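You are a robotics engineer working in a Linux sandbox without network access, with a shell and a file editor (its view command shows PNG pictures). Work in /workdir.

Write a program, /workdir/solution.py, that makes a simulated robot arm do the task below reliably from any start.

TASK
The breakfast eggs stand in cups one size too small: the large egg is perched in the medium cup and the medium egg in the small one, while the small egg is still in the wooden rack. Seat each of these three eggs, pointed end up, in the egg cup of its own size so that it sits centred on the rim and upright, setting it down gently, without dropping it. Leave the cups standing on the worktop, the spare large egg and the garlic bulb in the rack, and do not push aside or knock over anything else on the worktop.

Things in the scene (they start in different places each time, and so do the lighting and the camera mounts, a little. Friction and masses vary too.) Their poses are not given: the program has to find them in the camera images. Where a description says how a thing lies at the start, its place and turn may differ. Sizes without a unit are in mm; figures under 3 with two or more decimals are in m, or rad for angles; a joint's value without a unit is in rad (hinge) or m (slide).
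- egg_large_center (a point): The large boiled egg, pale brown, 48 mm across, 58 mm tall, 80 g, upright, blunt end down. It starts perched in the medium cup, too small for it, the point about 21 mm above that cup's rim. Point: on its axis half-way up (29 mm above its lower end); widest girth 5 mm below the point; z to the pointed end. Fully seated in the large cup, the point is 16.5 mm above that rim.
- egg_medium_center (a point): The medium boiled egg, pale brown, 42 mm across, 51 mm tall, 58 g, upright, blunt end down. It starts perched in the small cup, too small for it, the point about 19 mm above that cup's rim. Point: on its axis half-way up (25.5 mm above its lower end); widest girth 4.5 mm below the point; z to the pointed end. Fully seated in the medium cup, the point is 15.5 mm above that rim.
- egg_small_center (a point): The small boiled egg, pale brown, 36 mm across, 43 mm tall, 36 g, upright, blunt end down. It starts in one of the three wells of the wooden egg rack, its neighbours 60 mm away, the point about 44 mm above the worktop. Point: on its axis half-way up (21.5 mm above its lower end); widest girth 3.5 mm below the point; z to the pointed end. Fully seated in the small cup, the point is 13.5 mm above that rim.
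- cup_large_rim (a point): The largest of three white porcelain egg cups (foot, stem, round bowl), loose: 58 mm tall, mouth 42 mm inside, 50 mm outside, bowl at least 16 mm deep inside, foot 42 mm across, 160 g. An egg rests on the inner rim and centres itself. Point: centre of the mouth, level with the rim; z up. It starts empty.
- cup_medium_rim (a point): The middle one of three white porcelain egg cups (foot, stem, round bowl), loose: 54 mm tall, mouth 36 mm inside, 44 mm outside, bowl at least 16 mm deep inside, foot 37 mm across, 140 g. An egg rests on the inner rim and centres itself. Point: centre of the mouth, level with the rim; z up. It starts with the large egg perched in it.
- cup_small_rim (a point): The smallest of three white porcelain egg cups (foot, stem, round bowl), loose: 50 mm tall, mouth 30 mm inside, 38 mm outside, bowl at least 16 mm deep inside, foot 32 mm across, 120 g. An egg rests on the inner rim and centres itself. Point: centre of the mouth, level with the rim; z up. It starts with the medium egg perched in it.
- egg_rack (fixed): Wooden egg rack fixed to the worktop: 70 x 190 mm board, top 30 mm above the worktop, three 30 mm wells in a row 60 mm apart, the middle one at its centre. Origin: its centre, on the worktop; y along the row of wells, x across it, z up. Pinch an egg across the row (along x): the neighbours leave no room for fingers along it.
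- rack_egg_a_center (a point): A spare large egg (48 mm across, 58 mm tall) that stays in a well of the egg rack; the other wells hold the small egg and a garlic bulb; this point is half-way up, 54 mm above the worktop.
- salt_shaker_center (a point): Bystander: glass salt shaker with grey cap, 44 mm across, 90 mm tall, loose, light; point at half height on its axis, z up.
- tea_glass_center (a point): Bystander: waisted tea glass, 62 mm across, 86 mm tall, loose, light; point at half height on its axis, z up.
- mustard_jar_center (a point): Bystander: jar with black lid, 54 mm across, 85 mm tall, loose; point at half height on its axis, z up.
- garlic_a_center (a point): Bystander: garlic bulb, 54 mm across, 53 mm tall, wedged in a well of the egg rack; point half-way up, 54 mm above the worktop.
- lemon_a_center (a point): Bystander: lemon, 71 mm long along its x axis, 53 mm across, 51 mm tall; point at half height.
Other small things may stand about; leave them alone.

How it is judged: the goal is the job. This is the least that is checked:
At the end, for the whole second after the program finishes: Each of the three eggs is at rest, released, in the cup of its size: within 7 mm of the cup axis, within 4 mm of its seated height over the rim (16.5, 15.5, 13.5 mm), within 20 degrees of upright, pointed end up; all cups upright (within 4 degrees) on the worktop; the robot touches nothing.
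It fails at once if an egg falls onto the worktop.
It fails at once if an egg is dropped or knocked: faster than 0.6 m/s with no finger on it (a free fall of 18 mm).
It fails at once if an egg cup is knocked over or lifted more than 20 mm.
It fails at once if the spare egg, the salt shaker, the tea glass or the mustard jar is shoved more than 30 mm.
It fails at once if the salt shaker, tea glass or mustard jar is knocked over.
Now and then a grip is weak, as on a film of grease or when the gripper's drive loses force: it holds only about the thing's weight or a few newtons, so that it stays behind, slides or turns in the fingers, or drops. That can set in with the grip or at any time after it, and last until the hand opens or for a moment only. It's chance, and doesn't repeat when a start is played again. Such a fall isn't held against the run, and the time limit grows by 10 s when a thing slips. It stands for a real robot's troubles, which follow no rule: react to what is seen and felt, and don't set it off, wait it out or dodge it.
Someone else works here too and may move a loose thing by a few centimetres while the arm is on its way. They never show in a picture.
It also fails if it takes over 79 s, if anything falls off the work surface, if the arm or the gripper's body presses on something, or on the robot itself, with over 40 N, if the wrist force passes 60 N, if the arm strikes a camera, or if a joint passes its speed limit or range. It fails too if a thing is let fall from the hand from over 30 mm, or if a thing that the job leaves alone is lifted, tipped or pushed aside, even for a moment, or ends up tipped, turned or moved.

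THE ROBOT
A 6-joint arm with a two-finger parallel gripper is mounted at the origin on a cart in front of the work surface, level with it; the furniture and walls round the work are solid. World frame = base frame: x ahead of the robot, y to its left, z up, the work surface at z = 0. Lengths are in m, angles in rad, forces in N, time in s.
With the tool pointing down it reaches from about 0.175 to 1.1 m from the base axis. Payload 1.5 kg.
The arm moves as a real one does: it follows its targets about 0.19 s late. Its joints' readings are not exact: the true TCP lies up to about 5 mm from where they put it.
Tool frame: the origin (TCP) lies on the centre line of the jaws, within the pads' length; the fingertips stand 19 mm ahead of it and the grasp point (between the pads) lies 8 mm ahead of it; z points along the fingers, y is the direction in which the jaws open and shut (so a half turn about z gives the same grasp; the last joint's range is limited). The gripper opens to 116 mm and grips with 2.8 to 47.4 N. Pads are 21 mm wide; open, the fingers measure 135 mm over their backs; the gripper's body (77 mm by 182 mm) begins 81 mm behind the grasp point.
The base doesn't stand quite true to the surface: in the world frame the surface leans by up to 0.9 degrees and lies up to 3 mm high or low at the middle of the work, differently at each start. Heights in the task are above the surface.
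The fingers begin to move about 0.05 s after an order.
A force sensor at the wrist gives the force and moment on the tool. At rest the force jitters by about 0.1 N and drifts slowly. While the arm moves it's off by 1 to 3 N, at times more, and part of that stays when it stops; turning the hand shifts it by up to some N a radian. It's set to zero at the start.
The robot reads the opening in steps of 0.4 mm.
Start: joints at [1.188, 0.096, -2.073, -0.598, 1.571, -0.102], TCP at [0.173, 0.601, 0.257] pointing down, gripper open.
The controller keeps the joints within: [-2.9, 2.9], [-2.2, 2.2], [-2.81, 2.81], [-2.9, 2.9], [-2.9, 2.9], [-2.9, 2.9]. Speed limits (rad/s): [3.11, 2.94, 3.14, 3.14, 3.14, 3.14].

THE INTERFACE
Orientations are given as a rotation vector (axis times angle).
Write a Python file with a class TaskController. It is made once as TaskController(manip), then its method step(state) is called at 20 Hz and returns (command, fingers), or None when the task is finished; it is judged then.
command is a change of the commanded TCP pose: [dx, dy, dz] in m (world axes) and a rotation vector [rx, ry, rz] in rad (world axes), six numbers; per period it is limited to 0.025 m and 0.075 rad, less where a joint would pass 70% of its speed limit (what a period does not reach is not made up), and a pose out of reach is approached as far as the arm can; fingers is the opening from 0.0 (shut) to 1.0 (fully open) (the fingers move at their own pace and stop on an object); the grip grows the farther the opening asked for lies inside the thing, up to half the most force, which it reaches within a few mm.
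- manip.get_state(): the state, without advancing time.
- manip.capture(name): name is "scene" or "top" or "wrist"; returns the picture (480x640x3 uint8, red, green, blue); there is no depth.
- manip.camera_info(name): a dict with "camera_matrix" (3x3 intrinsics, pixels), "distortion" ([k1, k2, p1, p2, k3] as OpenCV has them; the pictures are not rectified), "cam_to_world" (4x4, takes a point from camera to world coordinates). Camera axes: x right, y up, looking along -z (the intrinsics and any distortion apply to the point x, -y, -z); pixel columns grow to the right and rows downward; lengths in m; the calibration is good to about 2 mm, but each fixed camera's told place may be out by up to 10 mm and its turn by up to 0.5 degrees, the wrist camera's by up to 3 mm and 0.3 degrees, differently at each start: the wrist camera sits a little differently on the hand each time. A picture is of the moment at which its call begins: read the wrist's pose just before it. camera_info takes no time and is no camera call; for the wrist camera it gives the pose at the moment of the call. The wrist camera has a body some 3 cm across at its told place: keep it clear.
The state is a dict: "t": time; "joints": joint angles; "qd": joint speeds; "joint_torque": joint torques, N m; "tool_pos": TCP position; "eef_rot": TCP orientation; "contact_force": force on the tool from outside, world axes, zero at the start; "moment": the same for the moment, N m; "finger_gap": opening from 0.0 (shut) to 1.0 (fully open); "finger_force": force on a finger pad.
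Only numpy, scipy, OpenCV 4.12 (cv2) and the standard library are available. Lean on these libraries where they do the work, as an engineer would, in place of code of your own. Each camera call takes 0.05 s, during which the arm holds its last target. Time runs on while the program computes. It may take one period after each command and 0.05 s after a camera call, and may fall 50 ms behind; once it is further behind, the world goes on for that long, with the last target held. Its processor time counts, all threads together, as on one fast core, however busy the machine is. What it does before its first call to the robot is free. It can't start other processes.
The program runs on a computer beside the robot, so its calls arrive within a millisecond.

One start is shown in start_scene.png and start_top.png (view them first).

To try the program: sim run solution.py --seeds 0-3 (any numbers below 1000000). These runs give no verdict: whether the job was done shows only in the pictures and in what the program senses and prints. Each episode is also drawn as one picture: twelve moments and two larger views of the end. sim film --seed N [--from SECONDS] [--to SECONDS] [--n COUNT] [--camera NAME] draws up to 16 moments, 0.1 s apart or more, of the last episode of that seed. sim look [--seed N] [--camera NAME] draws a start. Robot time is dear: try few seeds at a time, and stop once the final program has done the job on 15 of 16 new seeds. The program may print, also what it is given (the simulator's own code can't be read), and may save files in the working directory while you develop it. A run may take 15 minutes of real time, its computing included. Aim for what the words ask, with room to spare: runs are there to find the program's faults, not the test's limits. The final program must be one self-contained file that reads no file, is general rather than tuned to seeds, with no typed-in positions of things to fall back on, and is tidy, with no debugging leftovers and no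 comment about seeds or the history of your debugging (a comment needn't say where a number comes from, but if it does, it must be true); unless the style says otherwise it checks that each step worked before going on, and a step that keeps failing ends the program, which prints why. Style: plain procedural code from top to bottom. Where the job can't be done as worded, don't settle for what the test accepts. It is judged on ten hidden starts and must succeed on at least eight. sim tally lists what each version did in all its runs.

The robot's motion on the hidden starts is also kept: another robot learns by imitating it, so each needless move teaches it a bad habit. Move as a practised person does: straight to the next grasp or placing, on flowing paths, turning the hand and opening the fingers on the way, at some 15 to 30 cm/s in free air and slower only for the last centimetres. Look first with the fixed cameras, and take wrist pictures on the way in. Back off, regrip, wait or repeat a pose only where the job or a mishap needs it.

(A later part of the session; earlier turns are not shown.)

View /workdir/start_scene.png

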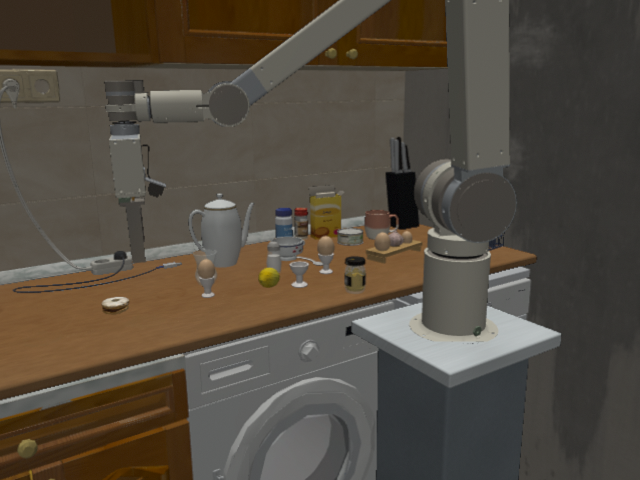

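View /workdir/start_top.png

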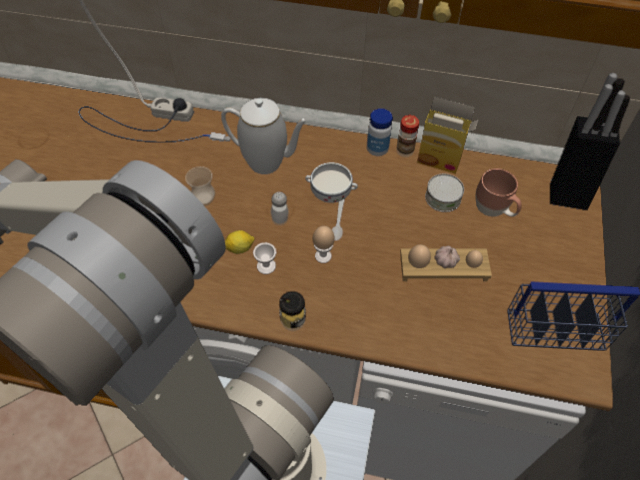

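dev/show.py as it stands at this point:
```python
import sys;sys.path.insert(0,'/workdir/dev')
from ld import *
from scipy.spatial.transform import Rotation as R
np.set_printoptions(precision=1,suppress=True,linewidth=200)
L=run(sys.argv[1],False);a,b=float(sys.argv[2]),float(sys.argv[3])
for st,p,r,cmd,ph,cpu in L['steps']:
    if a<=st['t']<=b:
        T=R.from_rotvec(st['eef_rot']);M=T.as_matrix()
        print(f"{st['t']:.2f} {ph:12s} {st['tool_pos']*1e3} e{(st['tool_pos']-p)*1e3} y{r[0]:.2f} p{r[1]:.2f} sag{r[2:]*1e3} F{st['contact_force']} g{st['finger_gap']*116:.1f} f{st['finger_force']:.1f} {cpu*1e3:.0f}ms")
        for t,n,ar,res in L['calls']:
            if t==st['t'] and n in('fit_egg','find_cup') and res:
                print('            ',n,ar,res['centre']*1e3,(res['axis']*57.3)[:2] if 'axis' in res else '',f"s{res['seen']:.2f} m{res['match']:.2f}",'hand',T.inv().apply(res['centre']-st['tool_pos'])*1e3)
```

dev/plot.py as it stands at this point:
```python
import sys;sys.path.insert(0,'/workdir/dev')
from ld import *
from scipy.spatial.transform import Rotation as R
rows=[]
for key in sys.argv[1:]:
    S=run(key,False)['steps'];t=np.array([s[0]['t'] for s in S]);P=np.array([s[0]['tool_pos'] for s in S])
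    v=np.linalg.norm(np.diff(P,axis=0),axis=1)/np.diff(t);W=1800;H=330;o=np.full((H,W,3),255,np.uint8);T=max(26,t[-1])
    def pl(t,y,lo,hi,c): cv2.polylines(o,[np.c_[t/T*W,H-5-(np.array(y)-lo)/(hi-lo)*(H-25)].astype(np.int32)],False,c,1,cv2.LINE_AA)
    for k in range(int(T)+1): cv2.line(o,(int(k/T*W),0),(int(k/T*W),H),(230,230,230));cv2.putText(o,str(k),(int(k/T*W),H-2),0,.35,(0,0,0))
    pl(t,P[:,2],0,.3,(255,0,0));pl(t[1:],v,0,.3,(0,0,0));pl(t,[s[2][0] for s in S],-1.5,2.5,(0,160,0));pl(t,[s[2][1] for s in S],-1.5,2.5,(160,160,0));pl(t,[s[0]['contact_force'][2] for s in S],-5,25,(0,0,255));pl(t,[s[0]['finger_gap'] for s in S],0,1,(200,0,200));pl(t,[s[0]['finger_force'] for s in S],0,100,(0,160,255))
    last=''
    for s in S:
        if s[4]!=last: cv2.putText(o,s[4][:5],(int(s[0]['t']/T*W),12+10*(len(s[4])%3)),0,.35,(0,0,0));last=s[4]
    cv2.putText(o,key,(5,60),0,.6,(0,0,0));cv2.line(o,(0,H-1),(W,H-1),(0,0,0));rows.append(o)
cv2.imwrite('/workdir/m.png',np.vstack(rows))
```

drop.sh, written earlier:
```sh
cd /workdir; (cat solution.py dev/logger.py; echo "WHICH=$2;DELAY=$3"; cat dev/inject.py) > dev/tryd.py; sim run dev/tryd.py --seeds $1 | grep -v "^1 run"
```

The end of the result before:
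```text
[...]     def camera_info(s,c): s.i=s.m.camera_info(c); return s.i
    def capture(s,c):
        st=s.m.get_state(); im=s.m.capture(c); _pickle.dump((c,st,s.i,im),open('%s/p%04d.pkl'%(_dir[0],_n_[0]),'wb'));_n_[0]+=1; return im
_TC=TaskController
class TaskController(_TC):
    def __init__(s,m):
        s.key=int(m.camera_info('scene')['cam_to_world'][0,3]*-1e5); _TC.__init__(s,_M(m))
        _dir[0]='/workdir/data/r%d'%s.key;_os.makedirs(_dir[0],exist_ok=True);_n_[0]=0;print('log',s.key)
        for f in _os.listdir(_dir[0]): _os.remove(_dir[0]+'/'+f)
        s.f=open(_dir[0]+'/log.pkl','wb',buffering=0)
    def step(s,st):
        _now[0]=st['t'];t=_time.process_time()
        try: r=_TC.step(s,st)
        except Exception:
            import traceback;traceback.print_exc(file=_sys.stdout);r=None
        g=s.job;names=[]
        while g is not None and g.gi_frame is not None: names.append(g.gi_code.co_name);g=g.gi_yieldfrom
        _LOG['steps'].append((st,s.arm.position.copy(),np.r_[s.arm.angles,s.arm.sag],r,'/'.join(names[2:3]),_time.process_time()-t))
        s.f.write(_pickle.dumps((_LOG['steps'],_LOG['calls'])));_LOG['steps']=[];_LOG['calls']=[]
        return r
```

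```bash
cd /workdir && sh dev/drop.sh 9 2 1.3; sh dev/drop.sh 10 3 1.4
```

```text
seed 9: ran (23.63 s, 0.18 s of it while the program computed)
  peaks (forces smoothed over 0.04 s; joint_speed as a share of its limit): {'wrist_N': 31.82, 'joint_speed': 0.48}; upsets: ['cup_large was moved 22 mm at 4.5 s']
  printed:
    log 79602
    inject drop at 11.08 [0.453 0.266 0.11 ]
    The medium egg has touched down above its seat.
    All three eggs are seated.
seed 9 drawn, picture: /workdir/pics/film_30_9.png
seed 10: ran (27.88 s, 0.78 s of it while the program computed)
  peaks (forces smoothed over 0.04 s; joint_speed as a share of its limit): {'wrist_N': 3.47, 'joint_speed': 0.48}
  printed:
    log 80383
    inject drop at 16.98 [ 0.446 -0.076  0.172]
    The small egg has slipped from the fingers.
    All three eggs are seated.
seed 10 drawn, picture: /workdir/pics/film_31_10.png
```

View /workdir/pics/film_30_9.png

View /workdir/pics/film_31_10.png

```bash
cd /workdir && python3 dev/show.py 79602 10.5 14.5; python3 dev/plot.py 79602 80383
```

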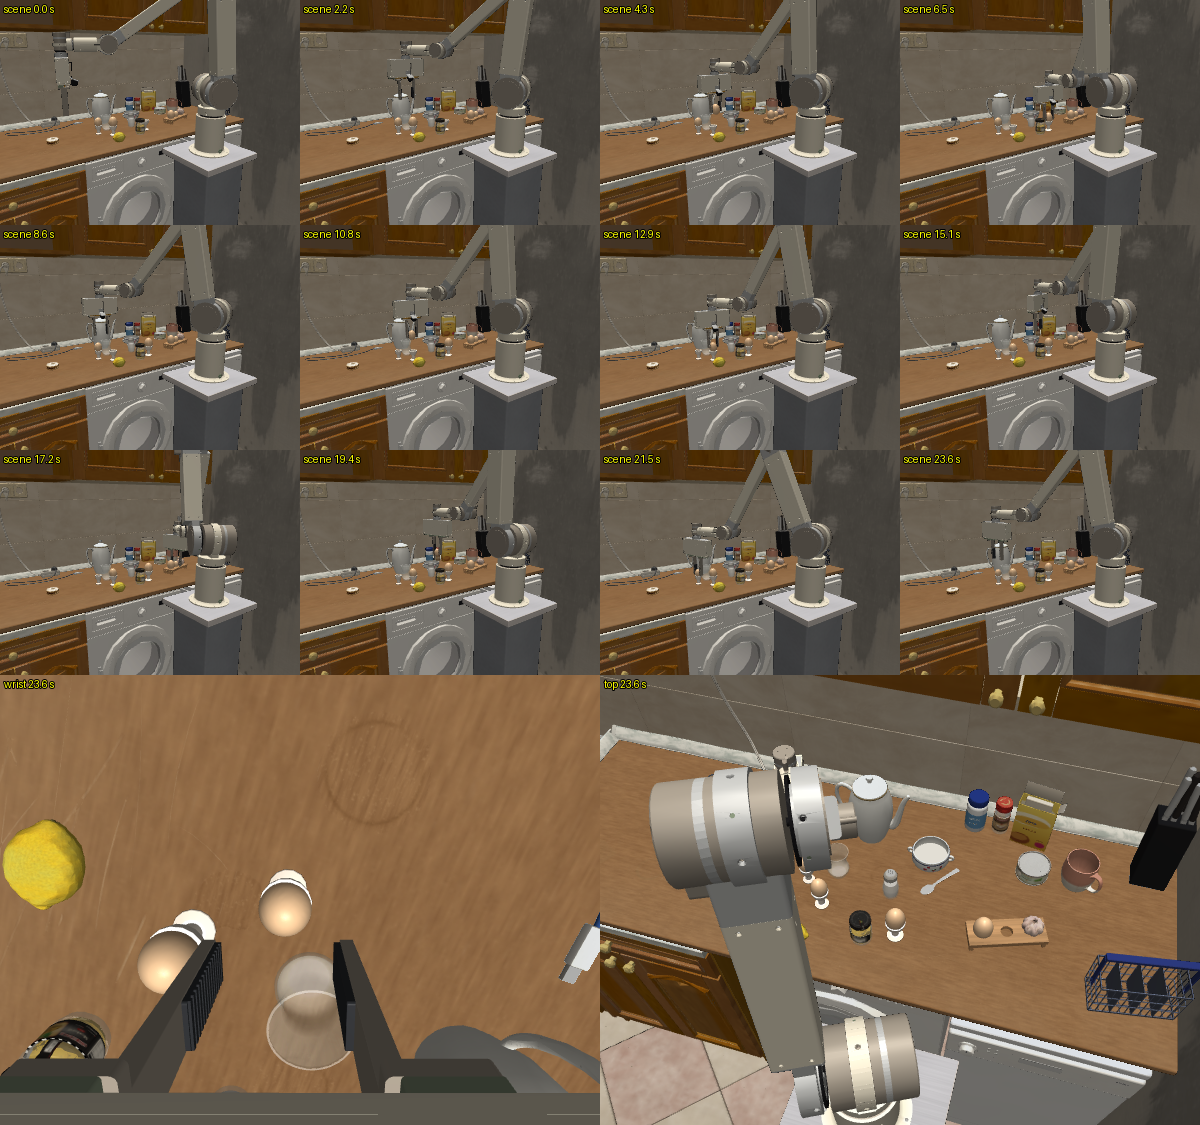

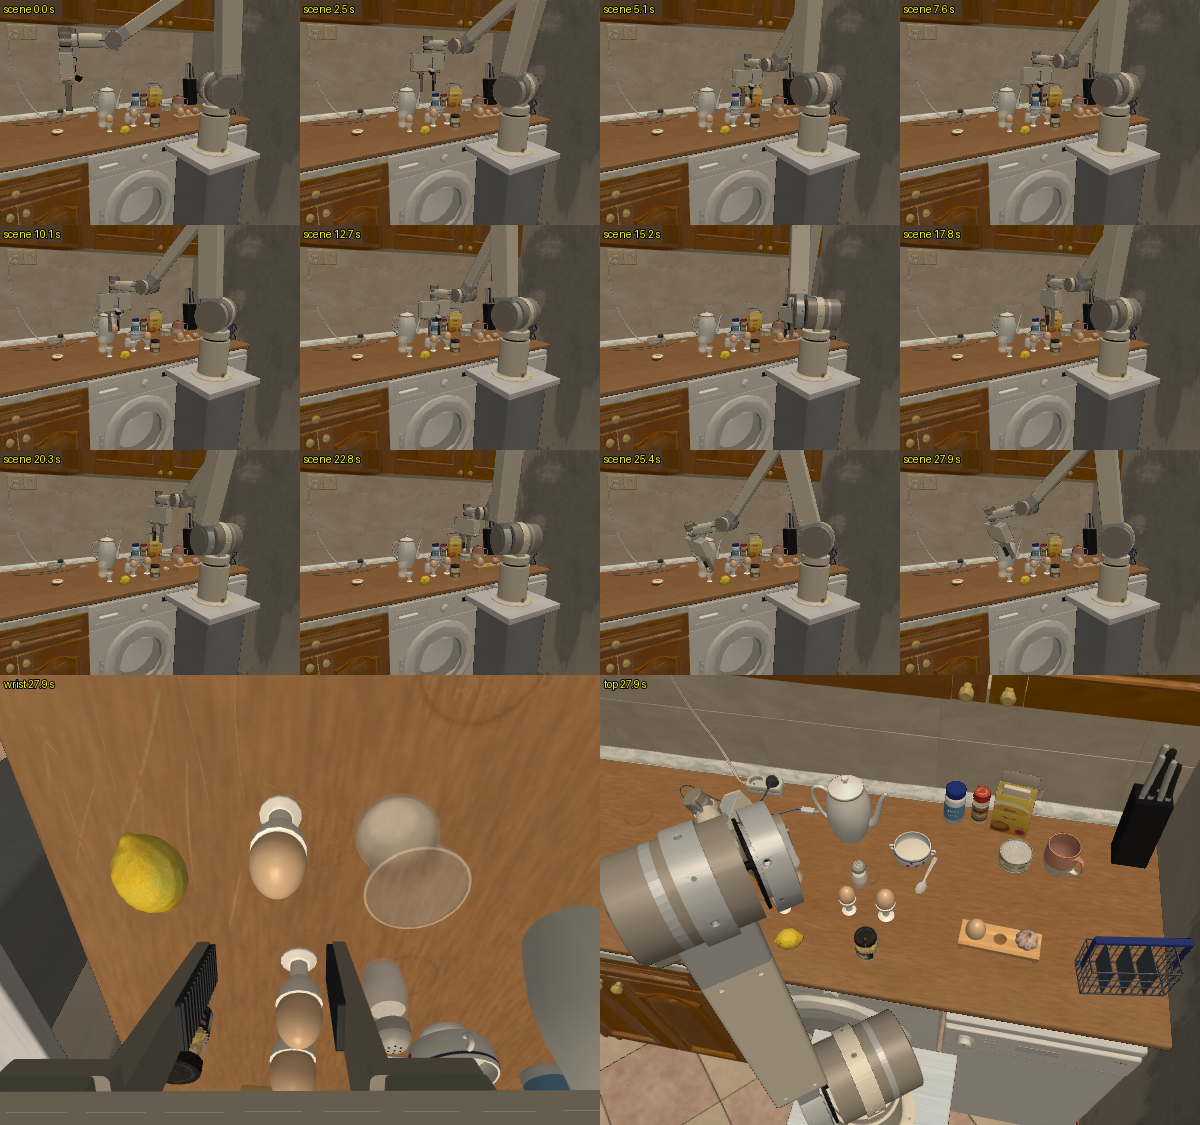

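```text
10.53 carry        [491.2 300.1 160. ] e[35.  31.3  9.2] y-0.11 p0.00 sag[-0.2  1.1  1. ] F[-1.5 -0.6  0. ] g41.1 f23.7 1ms
10.58 carry        [484.5 294.  161.8] e[32.4 28.9 22. ] y-0.11 p0.00 sag[-0.2  1.1  1. ] F[-0.7 -0.6 -0.1] g41.1 f23.7 43ms
             fit_egg [0.75, 0.021] [485.4 294.  150.8] [-0.6 -0.7] s0.73 m1.00 hand [ 0.9 -0.1 11. ]
             find_cup [0.07] [453.9 267.   52.9]  s0.46 m0.98 hand [-28.1  30.4 108.7]
10.68 carry        [469.6 281.1 158.3] e[18.3 16.8 30.7] y-0.11 p0.00 sag[-0.2  1.1  1. ] F[-2.1 -2.4 -1.5] g41.1 f23.7 1ms
10.73 carry        [463.7 276.  154.7] e[11.5 10.8 37.1] y-0.11 p0.00 sag[-0.2  1.1  1. ] F[-0.9 -1.6 -0.5] g41.1 f23.7 1ms
10.78 carry        [459.5 272.1 150.1] e[ 6.5  6.4 41. ] y-0.11 p0.00 sag[-0.2  1.1  1. ] F[-2.4 -2.2 -1.6] g41.1 f23.7 43ms
             fit_egg [0.75, 0.021] [460.3 272.  139.1] [-0.3 -0.6] s0.73 m0.98 hand [ 0.8 -0.  11.1]
             find_cup [0.07] [454.4 267.3  52.9]  s0.65 m0.98 hand [-4.5  5.2 97.2]
10.88 carry        [455.3 267.8 137.7] e[ 1.9  1.8 35.4] y-0.11 p0.00 sag[-0.2  1.1  1. ] F[-0.4 -2.   0.1] g41.1 f23.7 1ms
10.93 carry        [453.7 266.7 130.1] e[ 0.2  0.5 33.2] y-0.11 p0.00 sag[-0.2  1.1  1. ] F[-1.2 -1.9 -0.3] g41.1 f23.7 2ms
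10.98 carry        [453.2 266.2 123.2] e[-0.6 -0.1 30.8] y-0.11 p0.00 sag[-0.2  1.1  1. ] F[-0.9 -0.7 -0.1] g41.1 f23.7 38ms
             fit_egg [0.75, 0.021] [454.1 266.1 112.5] [ 0.8 -0.3] s0.72 m1.00 hand [ 0.9  0.  10.7]
             find_cup [0.07] [454.8 267.5  52.9]  s0.59 m0.95 hand [ 1.4 -1.4 70.3]
11.08 carry        [453.4 266.3 110.4] e[-0.6 -0.1 21.7] y-0.11 p0.00 sag[-0.2  1.1  1. ] F[-1.6  0.  -0.4] g41.1 f23.7 1ms
11.13 carry        [453.3 266.2 105.1] e[-0.7 -0.2 19.3] y-0.11 p0.00 sag[-0.2  1.1  1. ] F[-1.7 -1.  -0.4] g41.1 f23.7 2ms
11.18 carry        [453.6 266.4 100.9] e[-0.4 -0.1 17.5] y-0.11 p0.00 sag[-0.2  1.1  1. ] F[-0.8 -0.8 -0.3] g43.4 f0.0 48ms
             fit_egg [0.75, 0.021] [454.2 266.2  85.8] [ 1.7 -0.8] s0.80 m0.88 hand [ 0.7  0.1 15.1]
             fit_egg [0.75, 0.021] [453.7 266.5  88.7] [ 35.9 -10.2] s0.78 m0.76 hand [ 0.1 -0.1 12.2]
             find_cup [0.07] [454.8 267.5  52.9]  s0.48 m1.00 hand [ 1.  -1.3 47.9]
11.28 carry        [454.4 266.7  93.7] e[ 0.3  0.2 12.4] y-0.11 p0.00 sag[-0.2  1.1  1. ] F[-0.7 -0.8 -0.2] g45.0 f0.0 1ms
11.33 carry        [454.3 266.7  90.7] e[ 0.3  0.2 10.9] y-0.11 p0.00 sag[-0.2  1.1  1. ] F[-1.1 -1.1 -0.4] g45.0 f0.0 2ms
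11.38 carry        [454.4 266.7  88.3] e[0.3 0.2 9.5] y-0.11 p0.00 sag[-0.2  1.1  1. ] F[-0.8 -1.6 -0.1] g42.3 f0.3 1ms
11.43 set_down     [455.2 267.2  87. ] e[1.1 0.6 1.1] y-0.11 p0.00 sag[0.1 1.  1.1] F[-4.9  0.7 16.6] g39.6 f24.3 0ms
11.48 carry        [456.7 267.7  86.6] e[ 2.7  1.2 -3.8] y-0.11 p0.00 sag[0.1 1.  1.1] F[-7.5 -3.8 31. ] g39.6 f25.3 6ms
11.53 carry        [457.6 268.1  86.5] e[  3.5   1.5 -13. ] y-0.11 p0.00 sag[0.6 1.1 1.7] F[-7.3 -3.4 33.8] g39.6 f25.5 44ms
             fit_egg [0.75, 0.021] [457.5 267.8  63.1] [6.5 7.3] s0.70 m0.98 hand [-0.3  0.4 23.4]
             fit_egg [0.75, 0.021] [456.3 269.3  64.1] [ 34.5 -19.1] s0.70 m0.98 hand [-1.7 -1.  22.4]
11.63 carry        [456.7 267.8  86.7] e[  2.7   1.2 -26.3] y-0.11 p0.00 sag[0.6 1.1 1.7] F[-4.6 -0.9 11.9] g39.6 f23.9 2ms
11.68 carry        [455.3 267.1  87.1] e[  1.5   0.6 -38.8] y-0.11 p0.00 sag[0.6 1.1 1.7] F[-2.8 -0.5  0.4] g39.6 f23.3 2ms
11.73 carry        [453.6 266.4  89. ] e[ -0.4  -0.3 -48.7] y-0.11 p0.00 sag[0.6 1.1 1.7] F[-0.6 -0.3 -2.5] g39.6 f23.2 50ms
             fit_egg [0.75, 0.021] [453.5 265.9  65. ] [3.7 8.2] s0.72 m1.00 hand [-0.   0.4 24. ]
             fit_egg [0.75, 0.021] [452.2 267.5  66.9] [ 36.9 -18.2] s0.70 m0.96 hand [-1.4 -1.  22.2]
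11.83 carry        [451.1 265.3 101.5] e[ -3.   -1.5 -44.9] y-0.11 p0.00 sag[0.6 1.1 1.7] F[-1.2 -0.3 -0. ] g39.6 f23.2 1ms
11.88 carry        [450.5 265.  109.5] e[ -3.6  -1.8 -40.8] y-0.11 p0.00 sag[0.6 1.1 1.7] F[-1.5 -0.4  0.1] g39.6 f23.2 2ms
11.93 carry        [449.7 264.7 117.1] e[ -4.4  -2.  -32.7] y-0.11 p0.00 sag[0.6 1.1 1.7] F[-1.5 -0.5 -0.5] g39.6 f23.2 41ms
             fit_egg [0.75, 0.021] [449.6 264.2  93.3] [4.  8.1] s0.72 m0.96 hand [ 0.1  0.4 23.8]
             find_cup [0.07] [454.  266.8  52.9]  s0.55 m0.94 hand [ 4.6 -2.8 64.1]
12.03 carry        [450.  264.8 132.4] e[ -4.   -1.7 -12.2] y-0.11 p0.00 sag[0.6 1.1 1.7] F[-1.3 -1.4  0.5] g39.6 f23.2 1ms
12.08 carry        [450.8 265.2 138.5] e[-2.9 -1.1  3.5] y-0.11 p0.00 sag[0.6 1.1 1.7] F[-1.5 -0.5 -0.3] g39.6 f23.2 2ms
12.13 carry        [451.7 265.5 142.4] e[-2.  -0.6 16.9] y-0.11 p0.00 sag[0.6 1.1 1.7] F[-1.5 -0.3 -0.2] g39.6 f23.2 41ms
             fit_egg [0.75, 0.021] [451.9 265.  119.3] [4.7 7.8] s0.72 m1.00 hand [ 0.3  0.4 23.1]
             find_cup [0.07] [454.2 266.8  52.9]  s0.64 m0.95 hand [ 2.6 -1.6 89.5]
12.23 carry        [452.4 265.8 142.5] e[-1.3 -0.3 24.7] y-0.11 p0.00 sag[0.6 1.1 1.7] F[-1.4 -1.6 -0.9] g39.6 f23.2 1ms
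12.28 carry        [453.  266.1 140.4] e[-0.6  0.  28.8] y-0.11 p0.00 sag[0.6 1.1 1.7] F[-1.1 -1.1 -0.1] g39.6 f23.2 2ms
12.33 carry        [454.7 266.8 137.2] e[ 1.   0.8 30.7] y-0.11 p0.00 sag[0.6 1.1 1.7] F[-0.8 -0.4  0.3] g39.6 f23.2 39ms
             fit_egg [0.75, 0.021] [454.8 266.5 113.4] [3.5 7.8] s0.72 m1.00 hand [ 0.1  0.4 23.8]
             find_cup [0.07] [454.4 266.7  52.9]  s0.58 m0.95 hand [-0.4  0.2 84.3]
12.43 carry        [457.  267.8 126.7] e[ 3.3  1.8 24.3] y-0.11 p0.00 sag[0.6 1.1 1.7] F[-0.9 -0.3 -0.4] g39.6 f23.2 1ms
12.48 carry        [457.  267.8 121.2] e[ 3.2  1.8 22.1] y-0.11 p0.00 sag[0.6 1.1 1.7] F[-1.9  0.  -1.2] g39.6 f23.2 1ms
12.53 carry        [456.5 267.6 116.1] e[ 2.8  1.7 19.7] y-0.11 p0.00 sag[0.6 1.1 1.7] F[-0.8 -0.9 -0.8] g39.6 f23.2 48ms
             fit_egg [0.75, 0.021] [456.6 267.2  92.5] [4.1 7.5] s0.72 m0.96 hand [ 0.2  0.4 23.6]
             find_cup [0.07] [454.2 266.5  52.9]  s0.44 m0.98 hand [-2.2  1.4 63.2]
12.63 carry        [455.1 267.  107.1] e[ 1.5  1.1 13. ] y-0.11 p0.00 sag[0.6 1.1 1.7] F[-0.7 -0.3 -1.3] g39.6 f23.2 2ms
12.68 carry        [454.4 266.7 103.7] e[ 0.8  0.9 11.3] y-0.11 p0.00 sag[0.6 1.1 1.7] F[-0.8 -0.7 -1. ] g39.6 f23.2 1ms
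12.73 carry        [454.1 266.6 101.1] e[ 0.6  0.8 10.2] y-0.11 p0.00 sag[0.6 1.1 1.7] F[-1.  -1.4 -1.1] g39.6 f23.2 2ms
12.78 carry        [454.1 266.6  99. ] e[0.6 0.8 9. ] y-0.11 p0.00 sag[0.6 1.1 1.7] F[-1.  -1.2 -1.2] g39.6 f23.2 1ms
12.83 carry        [454.1 266.6  97.1] e[0.6 0.7 7.8] y-0.11 p0.00 sag[0.6 1.  1.5] F[-1.1 -0.8 -0.9] g39.6 f23.2 1ms
12.88 carry        [454.1 266.6  95.3] e[0.5 0.7 6.6] y-0.11 p0.00 sag[0.6 1.  1.5] F[-0.9 -1.  -0.7] g39.6 f23.2 1ms
12.93 carry        [454.  266.5  93.6] e[0.4 0.6 5.5] y-0.11 p0.00 sag[0.5 1.  1.4] F[-1.  -1.3 -0.4] g39.6 f23.2 2ms
12.98 set_down     [453.8 266.5  92.2] e[0.3 0.6 4.4] y-0.11 p0.00 sag[0.5 0.9 1.4] F[-1.2 -0.8 -0.3] g39.6 f23.2 1ms
13.03 set_down     [453.8 266.4  91.2] e[0.2 0.6 3.7] y-0.11 p0.00 sag[0.5 0.9 1.3] F[-1.1 -0.6 -0.9] g39.6 f23.2 1ms
13.08 set_down     [453.8 266.4  90.4] e[0.2 0.5 3.2] y-0.11 p0.00 sag[0.4 0.8 1.3] F[-1.2 -0.5 -0.6] g39.6 f23.2 2ms
13.13 set_down     [453.8 266.4  89.7] e[0.2 0.6 2.8] y-0.11 p0.00 sag[0.4 0.8 1.2] F[-1.4 -1.  -0.3] g39.6 f23.2 1ms
13.18 set_down     [453.8 266.5  89.3] e[0.3 0.6 2.7] y-0.11 p0.00 sag[0.4 0.8 1.2] F[-1.2 -1.1 -0.4] g39.6 f23.2 1ms
13.23 set_down     [453.8 266.5  88.9] e[0.3 0.6 2.6] y-0.11 p0.00 sag[0.4 0.7 1.2] F[-1.1 -1.1 -0.4] g39.6 f23.2 1ms
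13.28 set_down     [453.9 266.5  88.6] e[0.3 0.6 2.6] y-0.11 p0.00 sag[0.4 0.7 1.2] F[-0.8 -0.7  0. ] g39.6 f23.2 1ms
13.33 set_down     [454.  266.5  88.4] e[0.4 0.7 2.6] y-0.11 p0.00 sag[0.4 0.7 1.2] F[-1.  -0.9 -0.1] g39.6 f23.2 2ms
13.38 set_down     [454.  266.5  88. ] e[0.4 0.7 2.6] y-0.11 p0.00 sag[0.4 0.7 1.1] F[-1.  -0.5 -0.1] g39.6 f23.2 1ms
13.43 set_down     [454.1 266.6  87.8] e[0.5 0.7 2.7] y-0.11 p0.00 sag[0.4 0.7 1.1] F[-1.3 -0.2  1. ] g39.6 f23.3 1ms
13.48 let_go       [454.2 266.7  87.6] e[0.6 0.8 1.2] y-0.11 p0.00 sag[0.4 0.7 1.2] F[-1.4  0.3  2.2] g39.6 f23.3 0ms
13.53 let_go       [454.3 266.7  87.4] e[0.8 0.8 1. ] y-0.11 p0.00 sag[0.4 0.7 1.2] F[-1.9  0.4  4.4] g39.6 f23.5 1ms
13.58 let_go       [454.2 266.6  87.1] e[0.7 0.7 0.6] y-0.11 p0.00 sag[0.5 0.7 1.2] F[-1.4 -0.6 -0.5] g42.3 f0.0 1ms
13.63 inspect      [454.  266.5  86.9] e[ 0.5  0.7 -3.8] y-0.11 p0.00 sag[0.5 0.7 1.2] F[-1.1 -1.  -0.2] g47.6 f0.0 1ms
13.68 inspect      [453.9 266.5  86.8] e[ 0.3  0.6 -9.6] y-0.11 p0.00 sag[0.4 0.7 1.2] F[-1.1 -0.9 -0.1] g53.7 f0.0 1ms
13.73 inspect      [453.8 266.5  86.8] e[  0.3   0.6 -17.9] y-0.11 p0.00 sag[0.4 0.7 1.2] F[-1.  -0.9 -0.2] g57.9 f0.0 1ms
13.78 inspect      [453.6 266.4  86.9] e[  0.1   0.5 -27.7] y-0.11 p0.00 sag[0.4 0.6 1. ] F[-0.7 -0.6 -0.2] g59.4 f0.0 1ms
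13.83 inspect      [452.5 265.9  87.9] e[ -1.1  -0.  -36.7] y-0.11 p0.00 sag[0.4 0.6 1. ] F[-0.8 -0.5 -1.2] g59.8 f0.0 1ms
13.88 inspect      [451.3 265.4  91.4] e[ -2.3  -0.6 -46.8] y-0.11 p0.00 sag[0.4 0.6 1. ] F[-1.  -0.7 -0.6] g59.8 f0.0 19ms
             fit_egg [0.75, 0.021] [454.  266.5  64.3] [4.6 9. ] s1.00 m0.95 hand [ 2.8 -1.6 27. ]
13.98 inspect      [449.9 264.7 104.6] e[ -3.8  -1.2 -44.8] y-0.11 p0.00 sag[0.4 0.6 1. ] F[-0.4 -1.1  0.5] g59.8 f0.0 1ms
14.03 inspect      [449.3 264.5 111.5] e[ -4.4  -1.5 -44.7] y-0.11 p0.00 sag[0.4 0.6 1. ] F[-0.9 -0.1  0.4] g59.8 f0.0 2ms
14.08 approach     [448.4 264.1 118.4] e[ -5.6   2.6 -43.9] y-0.09 p0.00 sag[0.4 0.6 1. ] F[-2.   0.1  0.6] g60.2 f0.0 17ms
             fit_egg [0.75, 0.021] [454.  266.7  64.4] [5.2 8.4] s1.00 m0.97 hand [ 5.9 -3.5 53.9]
14.18 approach     [448.5 264.1 135.1] e[ -6.1  11.  -31.1] y-0.05 p0.00 sag[0.4 0.6 1. ] F[-1.5 -0.7  0.3] g60.2 f0.0 1ms
14.23 approach     [449.5 264.4 142.9] e[ -6.1  23.1 -25.2] y0.00 p0.00 sag[0.4 0.6 1. ] F[-1.9 -1.   0.6] g57.1 f0.0 1ms
14.28 approach     [450.  263.3 149. ] e[ -6.9  38.2 -19.1] y0.06 p0.00 sag[0.4 0.6 1. ] F[-1.3  0.1 -0.1] g55.2 f0.0 16ms
14.38 approach     [452.5 255.3 159.3] e[-5.6 46.4 -8.8] y0.13 p0.00 sag[0.4 0.6 1. ] F[-0.5 -0.9 -1.1] g54.1 f0.0 1ms
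14.43 approach     [455.1 250.  164. ] e[-4.2 56.6 -4.1] y0.18 p0.00 sag[0.4 0.6 1. ] F[-0.1  0.   1. ] g54.1 f0.0 1ms
14.48 approach     [457.3 242.5 167. ] e[-3.3 65.3 -1.1] y0.24 p0.00 sag[0.4 0.6 1. ] F[-1.   0.8  0.3] g54.1 f0.0 13ms
```

View /workdir/m.png

```bash
cd /workdir && sim film --seed 10 --from 17 --to 27.5 --n 16 --camera wrist
```

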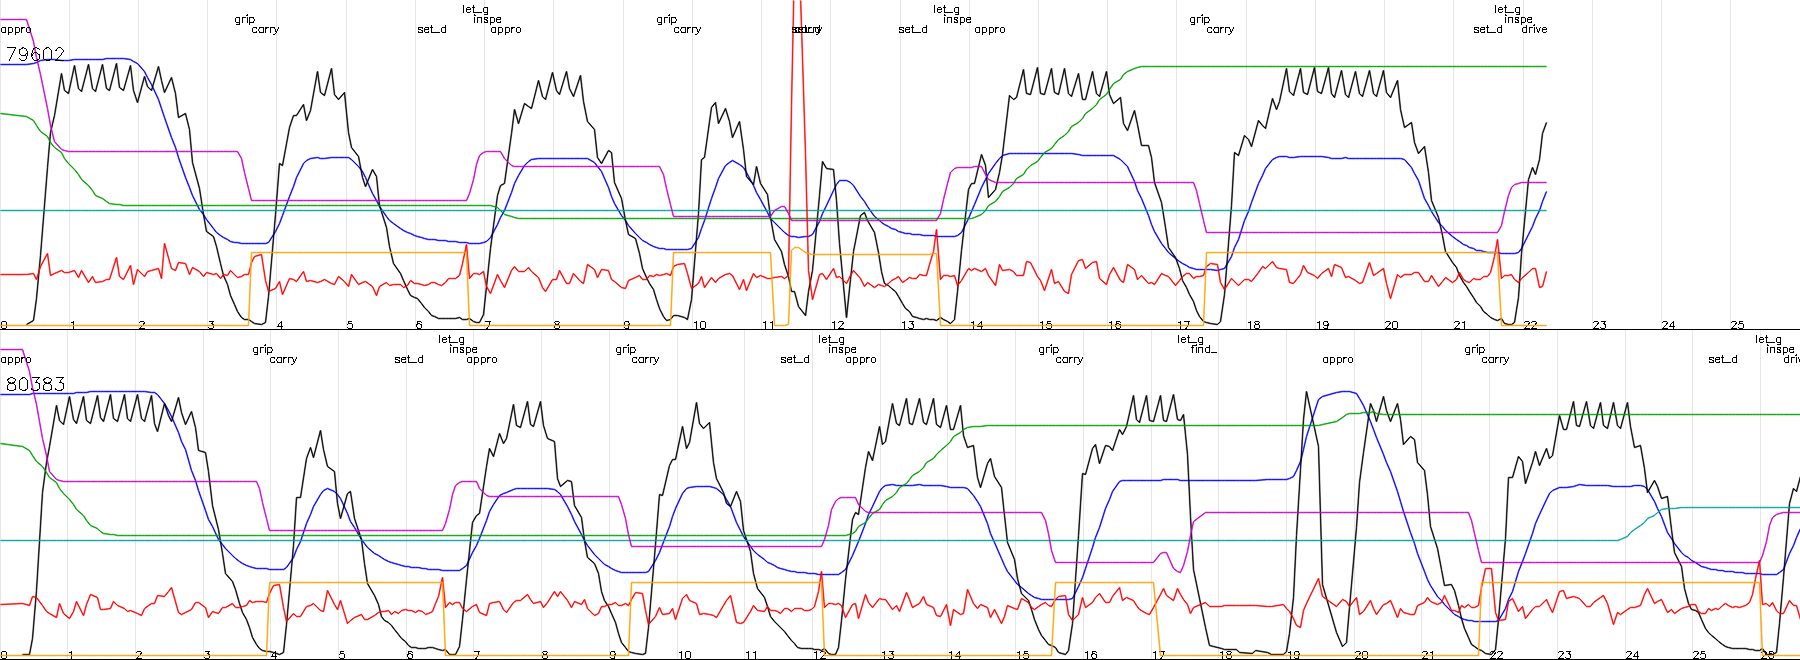

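```text
picture: /workdir/pics/part_2_10.png
```

View /workdir/pics/part_2_10.png

```bash
cd /workdir && python3 dev/show.py 80383 17 22.3 | grep -v "None" | head -150
```

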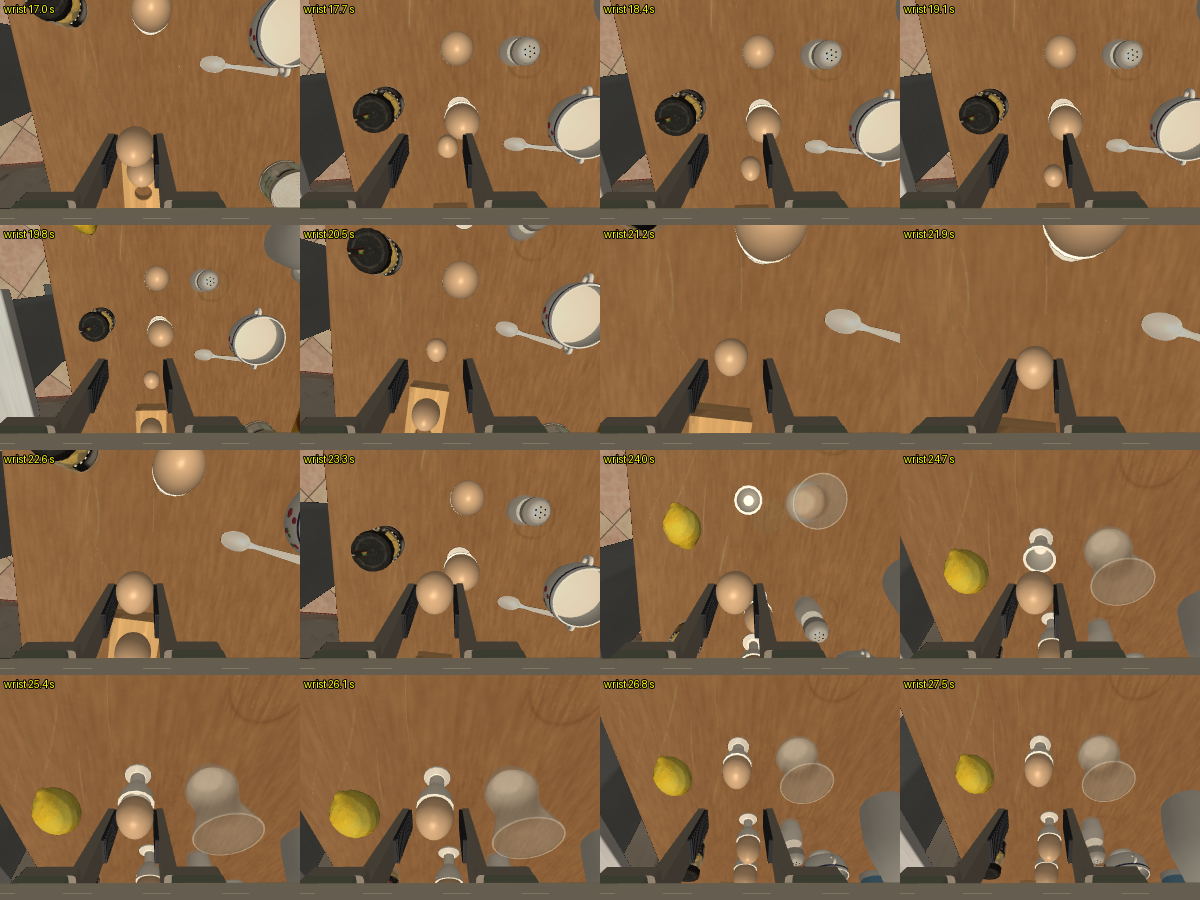

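```text
17.03 carry        [445.8 -64.4 172. ] e[  5.8 -72.2   4.8] y1.50 p0.00 sag[-0.3  0.5  0.7] F[-0.6  0.2 -0.3] g35.0 f23.7 41ms
             fit_egg [0.75, 0.018] [445.9 -63.8 159.4] [-1.4  0.8] s0.70 m1.00 hand [ 0.6 -0.1 12.6]
17.13 carry        [446.4 -38.8 172.1] e[  6.3 -62.9   4.9] y1.50 p0.00 sag[-0.3  0.5  0.7] F[-0.6  0.2  0.9] g38.5 f0.0 1ms
17.18 carry        [446.5 -27.3 172.1] e[  6.4 -66.9   4.9] y1.50 p0.00 sag[-0.3  0.5  0.7] F[ 0.1 -0.   1.6] g38.9 f0.0 1ms
17.23 carry        [446.7 -15.8 172.2] e[  6.4 -71.6   4.9] y1.50 p0.00 sag[-0.3  0.5  0.7] F[-0.  -0.3  0.9] g38.9 f0.0 51ms
17.33 carry        [446.8   9.8 172.1] e[  6.4 -62.2   4.9] y1.50 p0.00 sag[-0.3  0.5  0.7] F[-0.7  0.5  0.4] g32.8 f0.0 2ms
17.38 let_go       [446.4  21.4 172.1] e[  6.  -50.6   0.7] y1.50 p0.00 sag[-0.3  0.5  0.7] F[ 0.1 -0.2  1.5] g31.6 f0.0 0ms
17.43 let_go       [445.7  32.9 172.1] e[  5.3 -39.1   0.7] y1.50 p0.00 sag[-0.3  0.5  0.7] F[ 0.8 -0.6  0.9] g31.2 f0.0 1ms
17.48 let_go       [444.5  44.7 171.7] e[  4.1 -27.3   0.4] y1.50 p0.00 sag[-0.3  0.5  0.7] F[1.2 0.3 0.5] g33.9 f0.0 1ms
17.53 let_go       [443.   54.5 171.5] e[  2.7 -17.6   0.1] y1.50 p0.00 sag[-0.3  0.5  0.7] F[ 0.2  1.3 -0.1] g39.2 f0.0 1ms
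17.58 find_again   [442.1  61.2 171.5] e[  1.7 -10.8   0.1] y1.50 p0.00 sag[-0.3  0.5  0.7] F[ 0.3  0.3 -0.9] g45.3 f0.0 1ms
17.63 find_again   [441.7  65.4 171.7] e[ 1.3 -6.7  0.3] y1.50 p0.00 sag[-0.3  0.5  0.7] F[-0.8  0.3 -0.3] g50.7 f0.0 153ms
17.81 find_again   [441.3  70.1 172.1] e[ 1.  -2.1  0.7] y1.50 p0.00 sag[-0.1  0.2  0.7] F[ 0.1 -0.4  0.1] g54.1 f0.0 1ms
17.86 find_again   [441.1  70.5 172. ] e[ 0.9 -2.   0.6] y1.50 p0.00 sag[-0.  -0.1  0.7] F[ 0.2 -0.3 -0.2] g54.1 f0.0 143ms
             fit_egg [0.82, 0.018] [448.2 -14.9  21.9] [ 1.9 19.8] s1.00 m1.00 hand [-84.7  12.8 150.1]
             fit_egg [0.82, 0.018] [448.2 -14.8  22.2] [ -1.8 -38.7] s1.00 m1.00 hand [-84.6  12.7 149.8]
             fit_egg [0.82, 0.018] [448.2 -14.8  22.4] [ -7.8 -37.5] s1.00 m1.00 hand [-84.6  12.8 149.6]
             fit_egg [0.82, 0.018] [447.6 -16.5  19.4] [ 22.9 -20.8] s1.00 m1.00 hand [-86.4  12.3 152.6]
18.03 find_again   [440.6  71.6 171.8] e[ 0.5 -1.   0.3] y1.50 p0.00 sag[ 0.  -0.2  0.7] F[ 0.1 -0.5 -0.2] g54.1 f0.0 1ms
18.08 find_again   [440.5  71.8 171.8] e[ 0.5 -0.8  0.3] y1.50 p0.00 sag[ 0.1 -0.2  0.6] F[ 0.  -0.4 -0.2] g54.1 f0.0 144ms
             fit_egg [0.82, 0.018] [448.3 -23.   23.1] [ -2.  -54.7] s1.00 m1.00 hand [-94.1  14.2 148.7]
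             fit_egg [0.82, 0.018] [448.2 -23.8  21.5] [ 0.6 -8.5] s1.00 m1.00 hand [-94.9  14.2 150.2]
             fit_egg [0.82, 0.018] [448.3 -24.1  26.1] [ 2.  50.2] s1.00 m0.91 hand [-95.2  14.3 145.6]
18.26 find_again   [440.3  72.7 171.7] e[ 0.3 -0.   0.1] y1.50 p0.00 sag[ 0.1 -0.1  0.6] F[-0.1 -0.5 -0.1] g54.1 f0.0 1ms
18.31 find_again   [440.3  72.8 171.7] e[0.3 0.2 0.1] y1.50 p0.00 sag[ 0.1 -0.1  0.5] F[-0.1 -0.3 -0.2] g54.1 f0.0 145ms
             fit_egg [0.82, 0.018] [448.6 -27.8  29.2] [ 2.8 50.6] s0.86 m0.87 hand [-99.8  15.2 142.5]
             fit_egg [0.82, 0.018] [448.5 -28.3  23.3] [ -1.1 -57.3] s0.78 m1.00 hand [-100.3   15.1  148.4]
             fit_egg [0.82, 0.018] [448.6 -27.8  24.3] [-13.1 -54.5] s0.77 m0.88 hand [-99.8  15.1 147.4]
             fit_egg [0.82, 0.018] [448.5 -28.5  22.9] [  0.8 -20.6] s0.78 m1.00 hand [-100.5   15.1  148.8]
18.49 find_again   [440.2  73.  171.8] e[0.2 0.5 0.2] y1.50 p0.00 sag[0.1 0.  0.5] F[-0.1 -0.6 -0.2] g54.1 f0.0 1ms
18.54 find_again   [440.2  73.1 172. ] e[0.2 0.5 0.4] y1.50 p0.00 sag[0.1 0.1 0.5] F[-0.1 -0.5 -0.2] g54.1 f0.0 141ms
             fit_egg [0.82, 0.018] [448.9 -38.9  23.6] [  2.5 -57.2] s0.62 m1.00 hand [-111.1   16.2  148.4]
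             fit_egg [0.82, 0.018] [448.9 -39.4  22.7] [ 4.4 -9.1] s0.62 m1.00 hand [-111.6   16.2  149.3]
             fit_egg [0.82, 0.018] [449.  -38.8  23.9] [ -2.4 -57.1] s0.66 m1.00 hand [-111.    16.2  148.1]
             fit_egg [0.82, 0.018] [448.8 -39.5  22.6] [  9.6 -53.5] s0.69 m0.98 hand [-111.7   16.1  149.4]
18.73 find_again   [440.3  73.1 172.5] e[0.3 0.6 0.9] y1.50 p0.00 sag[0.1 0.1 0.5] F[ 0.  -0.3 -0.2] g54.1 f0.0 1ms
18.77 find_again   [440.3  73.1 172.5] e[ 0.3  0.6 -3.6] y1.50 p0.00 sag[0.1 0.2 0.6] F[-0.1 -0.4 -0.2] g54.1 f0.0 128ms
18.95 find_again   [440.3  73.1 172.5] e[  0.4   0.7 -12.7] y1.50 p0.00 sag[0.2 0.2 0.6] F[-0.1 -0.5 -0. ] g54.1 f0.0 1ms
19.00 find_again   [440.1  73.1 172.6] e[  0.2   0.8 -26.1] y1.50 p0.00 sag[0.2 0.3 0.7] F[ 0.2 -0.4 -0.4] g54.1 f0.0 1ms
19.05 find_again   [439.2  73.  173.1] e[ -0.8   0.8 -39.1] y1.50 p0.00 sag[0.  0.3 0.7] F[ 0.   0.2 -0.8] g54.1 f0.0 1ms
19.10 find_again   [438.1  73.  175.7] e[ -1.9   0.8 -50. ] y1.50 p0.00 sag[0.  0.3 0.7] F[-0.8  0.1 -1.4] g54.1 f0.0 1ms
19.15 find_again   [437.4  73.  181.5] e[ -2.6   0.8 -57.7] y1.50 p0.00 sag[0.  0.3 0.7] F[-0.8  0.3 -2.1] g54.1 f0.0 2ms
19.20 find_again   [437.5  73.  190.7] e[ -2.5   0.8 -58.7] y1.50 p0.00 sag[0.  0.3 0.7] F[-1.  -0.7 -2.3] g54.1 f0.0 1ms
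19.25 find_again   [438.2  73.  202.2] e[ -1.9   0.8 -52.8] y1.50 p0.00 sag[0.  0.3 0.7] F[ 0.6 -0.8 -0.7] g54.1 f0.0 1ms
19.30 find_again   [439.1  73.  215.1] e[ -1.    0.8 -43.7] y1.50 p0.00 sag[0.  0.3 0.7] F[-0.8 -0.   0.1] g54.1 f0.0 129ms
             fit_egg [0.82, 0.018] [449.5 -51.1  21.8] [  1.6 -57.2] s1.00 m1.00 hand [-123.1   19.8  193.3]
             fit_egg [0.82, 0.018] [449.4 -51.7  20.6] [  3.  -21.4] s1.00 m1.00 hand [-123.7   19.8  194.5]
19.48 find_again   [442.1  73.1 250.9] e[ 2.1  0.9 -9.4] y1.50 p0.00 sag[0.  0.3 0.7] F[0.2 0.  2.6] g54.1 f0.0 1ms
19.52 approach     [441.9  73.1 254.4] e[ 1.5  4.2 -4.3] y1.52 p0.00 sag[0.  0.3 0.7] F[-0.6 -0.5  0.8] g54.1 f0.0 176ms
             fit_egg [0.82, 0.018] [449.8 -53.2  22. ] [  1.1 -56.7] s1.00 m1.00 hand [-125.7   14.5  232.4]
             fit_egg [0.82, 0.018] [450.1 -55.1  25.9] [-1.  53.3] s1.00 m0.84 hand [-127.5   14.9  228.5]
             fit_egg [0.82, 0.018] [449.8 -53.6  21.2] [  1.9 -20.3] s1.00 m1.00 hand [-126.1   14.5  233.2]
19.73 approach     [439.6  73.1 258.5] e[-1.4 10.7  4.6] y1.56 p0.00 sag[-0.   0.4  0.5] F[ 0.3  0.2 -0.2] g54.1 f0.0 26ms
             fit_egg [0.75, 0.018] [449.7 -55.2  18.6] [  2.7 -21.9] s1.00 m1.00 hand [-127.3   19.   239.9]
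19.83 approach     [439.9  73.  259.3] e[-2.1 20.6 13.3] y1.61 p0.00 sag[-0.1  0.6  0.3] F[0.  0.1 0.4] g54.1 f0.0 2ms
19.88 approach     [440.   72.4 259.3] e[-3.1 32.4 23.7] y1.65 p0.00 sag[-0.1  0.7  0.2] F[0.4 0.1 0.3] g54.1 f0.0 1ms
19.93 approach     [440.4  70.1 259.3] e[-3.7 42.5 34. ] y1.67 p0.00 sag[-0.1  0.7  0.2] F[-0.5  0.1 -0.2] g54.1 f0.0 24ms
             fit_egg [0.75, 0.018] [449.8 -55.2  18.5] [  2.3 -23. ] s1.00 m1.00 hand [-125.    13.2  240.8]
20.03 approach     [445.5  59.  256.8] e[ 0.6 43.7 42. ] y1.67 p0.00 sag[-0.1  0.7  0.2] F[-0.1 -1.4  0.7] g54.1 f0.0 2ms
20.08 approach     [446.6  52.1 251.9] e[ 0.7 49.3 47.4] y1.67 p0.00 sag[-0.1  0.7  0.2] F[-0.6 -0.6 -1. ] g54.1 f0.0 1ms
20.13 approach     [447.4  44.5 245.6] e[ 0.6 54.  51.5] y1.68 p0.00 sag[-0.1  0.7  0.2] F[-0.3  0.8 -0.8] g54.1 f0.0 25ms
             fit_egg [0.75, 0.018] [449.8 -54.7  19.4] [  3. -25.] s1.00 m1.00 hand [-98.9  -6.7 226.3]
20.23 approach     [449.1  25.7 229.6] e[ 1.5 47.1 46.5] y1.68 p0.00 sag[-0.1  0.7  0.2] F[-0.9 -0.7  0.4] g54.1 f0.0 2ms
20.28 approach     [449.1  16.9 221.3] e[ 0.7 49.3 50.1] y1.69 p0.00 sag[-0.1  0.7  0.2] F[ 1.3  0.9 -0.4] g54.1 f0.0 1ms
20.33 approach     [449.9   8.2 213.9] e[ 0.9 50.7 55.4] y1.67 p0.00 sag[-0.1  0.7  0.2] F[ 0.9  0.  -1. ] g54.1 f0.0 22ms
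             fit_egg [0.75, 0.018] [449.6 -55.1  18.2] [  2.2 -30.6] s1.00 m1.00 hand [-62.6  -8.2 195.7]
20.43 approach     [452.5 -11.  197.5] e[ 3.  40.1 52.5] y1.66 p0.00 sag[-0.1  0.7  0.2] F[-0.1 -1.8 -0. ] g54.1 f0.0 2ms
20.48 approach     [452.7 -19.3 188.9] e[ 2.9 36.8 57.3] y1.65 p0.00 sag[-0.1  0.7  0.2] F[ 0.5 -0.7  0.1] g54.1 f0.0 2ms
20.53 approach     [453.5 -27.2 180.6] e[ 3.7 30.9 62.5] y1.65 p0.00 sag[-0.1  0.7  0.2] F[ 0.4 -0.8  0.3] g54.1 f0.0 23ms
             fit_egg [0.75, 0.018] [449.3 -54.3  19.7] [  3.  -33.8] s1.00 m1.00 hand [-26.1  -8.4 160.8]
20.63 approach     [455.5 -42.2 161. ] e[ 5.7 16.9 56.5] y1.66 p0.00 sag[-0.1  0.7  0.2] F[ 0.9 -1.5 -1.3] g54.1 f0.0 2ms
20.68 approach     [455.1 -47.5 150.7] e[ 5.3 12.1 59.6] y1.66 p0.00 sag[-0.1  0.7  0.2] F[ 0.4 -1.3 -0.4] g54.1 f0.0 2ms
20.73 approach     [455.4 -51.4 141.1] e[ 5.8  8.4 62.5] y1.66 p0.00 sag[-0.1  0.7  0.2] F[ 0.9 -1.2 -0.8] g54.1 f0.0 25ms
             fit_egg [0.75, 0.018] [448.8 -54.3  18.8] [  4.  -36.9] s1.00 m1.00 hand [ -2.   -7.7 122.2]
20.83 approach     [456.4 -56.2 120.2] e[ 7.   3.7 51.7] y1.66 p0.00 sag[-0.1  0.7  0.2] F[ 0.6 -0.9 -1. ] g54.1 f0.0 2ms
20.88 approach     [455.7 -57.2 109.7] e[ 6.3  2.8 49.4] y1.66 p0.00 sag[-0.1  0.7  0.2] F[-0.5 -1.1 -1. ] g54.1 f0.0 1ms
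20.93 approach     [455.5 -57.9 100.2] e[ 6.3  1.9 46.6] y1.66 p0.00 sag[-0.1  0.7  0.2] F[ 0.5  0.  -0.1] g54.1 f0.0 20ms
             fit_egg [0.75, 0.018] [448.5 -54.   19. ] [  4.8 -33.7] s1.00 m1.00 hand [ 4.7 -7.1 81.2]
21.03 approach     [455.6 -58.6  82.1] e[ 6.5  1.1 33.9] y1.66 p0.00 sag[-0.1  0.7  0.2] F[-0.2  0.1  0.2] g54.1 f0.0 2ms
21.08 approach     [454.9 -58.6  74.2] e[ 5.8  1.  30.4] y1.66 p0.00 sag[-0.1  0.7  0.2] F[ 0.1 -0.1  0.7] g54.1 f0.0 1ms
21.13 approach     [454.6 -58.6  67.9] e[ 5.7  1.  27.7] y1.66 p0.00 sag[-0.1  0.7  0.2] F[-0.3 -0.   0.3] g54.1 f0.0 18ms
             fit_egg [0.75, 0.018] [448.2 -53.9  18.5] [  5.3 -30. ] s1.00 m1.00 hand [ 5.4 -6.1 49.4]
21.23 approach     [454.7 -58.7  57.5] e[ 5.9  0.9 20.2] y1.66 p0.00 sag[-0.1  0.7  0.2] F[-0.6 -0.4 -0. ] g54.1 f0.0 2ms
21.28 approach     [454.5 -58.6  53.3] e[ 5.7  1.  18.4] y1.66 p0.00 sag[-0.1  0.7  0.2] F[-0.  -0.6  0.2] g54.1 f0.0 1ms
21.33 approach     [454.3 -58.6  49.9] e[ 5.6  0.9 16.8] y1.66 p0.00 sag[-0.1  0.7  0.2] F[ 0.2 -0.8  0.9] g54.1 f0.0 23ms
             fit_egg [0.75, 0.018] [448.1 -53.7  18.7] [  5.6 -25.6] s1.00 m1.00 hand [ 5.5 -5.9 31.2]
21.43 approach     [452.5 -58.8  43.2] e[ 3.9  0.7 10.8] y1.66 p0.00 sag[-0.1  0.7  0.2] F[ 0.1  0.3 -0.6] g54.1 f0.0 2ms
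21.48 approach     [451.4 -58.8  40.2] e[2.7 0.6 8.1] y1.66 p0.00 sag[-0.1  0.7  0.2] F[ 0.3 -0.1 -0.6] g54.1 f0.0 2ms
21.53 approach     [450.5 -58.8  37.9] e[2.  0.6 6.1] y1.66 p0.00 sag[0.2 0.7 0.5] F[ 0.5 -0.2 -0.8] g54.1 f0.0 2ms
21.58 approach     [449.9 -58.9  36.3] e[1.6 0.5 4.6] y1.66 p0.00 sag[0.3 0.7 0.7] F[ 0.4  0.1 -0.1] g54.1 f0.0 2ms
21.63 grip         [449.6 -58.9  35. ] e[1.3 0.4 3.5] y1.66 p0.00 sag[0.4 0.7 0.8] F[-0.4 -0.4 -0.3] g54.1 f0.0 1ms
21.68 grip         [449.4 -59.   34.2] e[1.2 0.4 2.8] y1.66 p0.00 sag[0.4 0.6 0.9] F[-0.2  0.2 -0.1] g54.1 f0.0 2ms
21.73 grip         [449.2 -59.   33.7] e[1.1 0.3 2.4] y1.66 p0.00 sag[0.5 0.6 1. ] F[ 0.3 -0.3 -0.3] g51.0 f0.0 1ms
21.78 grip         [449.1 -59.1  33.4] e[1.  0.2 2.1] y1.66 p0.00 sag[0.5 0.6 1. ] F[ 0.1 -0.6 -0.3] g46.1 f0.0 1ms
21.83 grip         [449.  -59.1  33.1] e[0.9 0.2 1.9] y1.66 p0.00 sag[0.5 0.5 1.1] F[ 0.  -0.5 -0.2] g39.6 f0.0 1ms
21.88 carry        [448.8 -59.   32.9] e[ 0.8  0.2 -0.7] y1.66 p0.00 sag[0.5 0.5 1.1] F[-0.5 -0.4  1.7] g35.0 f23.8 17ms
21.93 carry        [448.9 -59.1  32.8] e[ 0.8  0.2 -8.6] y1.66 p0.00 sag[0.5 0.5 1.2] F[-1.1 -0.4  3.6] g35.0 f23.7 42ms
             fit_egg [0.75, 0.018] [448.1 -54.   17.4] [  4.1 -24.2] s0.75 m1.00 hand [ 5.1 -0.3 15.4]
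22.03 carry        [448.8 -59.   32.8] e[  0.8   0.2 -21. ] y1.66 p0.00 sag[0.6 0.4 1.2] F[ 0.2 -0.2  3.5] g35.0 f23.7 1ms
22.08 carry        [448.8 -59.   33.1] e[  0.7   0.2 -33.8] y1.66 p0.00 sag[0.6 0.4 1.1] F[-0.1 -0.6 -0.8] g35.0 f23.7 2ms
22.13 carry        [447.5 -58.7  34.2] e[ -0.5   0.5 -46.1] y1.66 p0.00 sag[0.6 0.4 1.1] F[ 0.5 -0.9 -1.7] g35.0 f23.7 37ms
             fit_egg [0.75, 0.018] [446.7 -53.6  18.8] [  4.4 -24. ] s0.75 m1.00 hand [ 5.1 -0.3 15.4]
22.23 carry        [445.9 -58.2  45.6] e[ -2.1   1.  -48.2] y1.66 p0.00 sag[0.6 0.4 1.1] F[-0.4  0.2 -1.5] g35.0 f23.7 2ms
22.28 carry        [446.9 -58.5  54.2] e[ -1.1   0.7 -52.6] y1.66 p0.00 sag[0.6 0.4 1.1] F[ 1.5 -1.1  0.2] g35.0 f23.7 2ms
```

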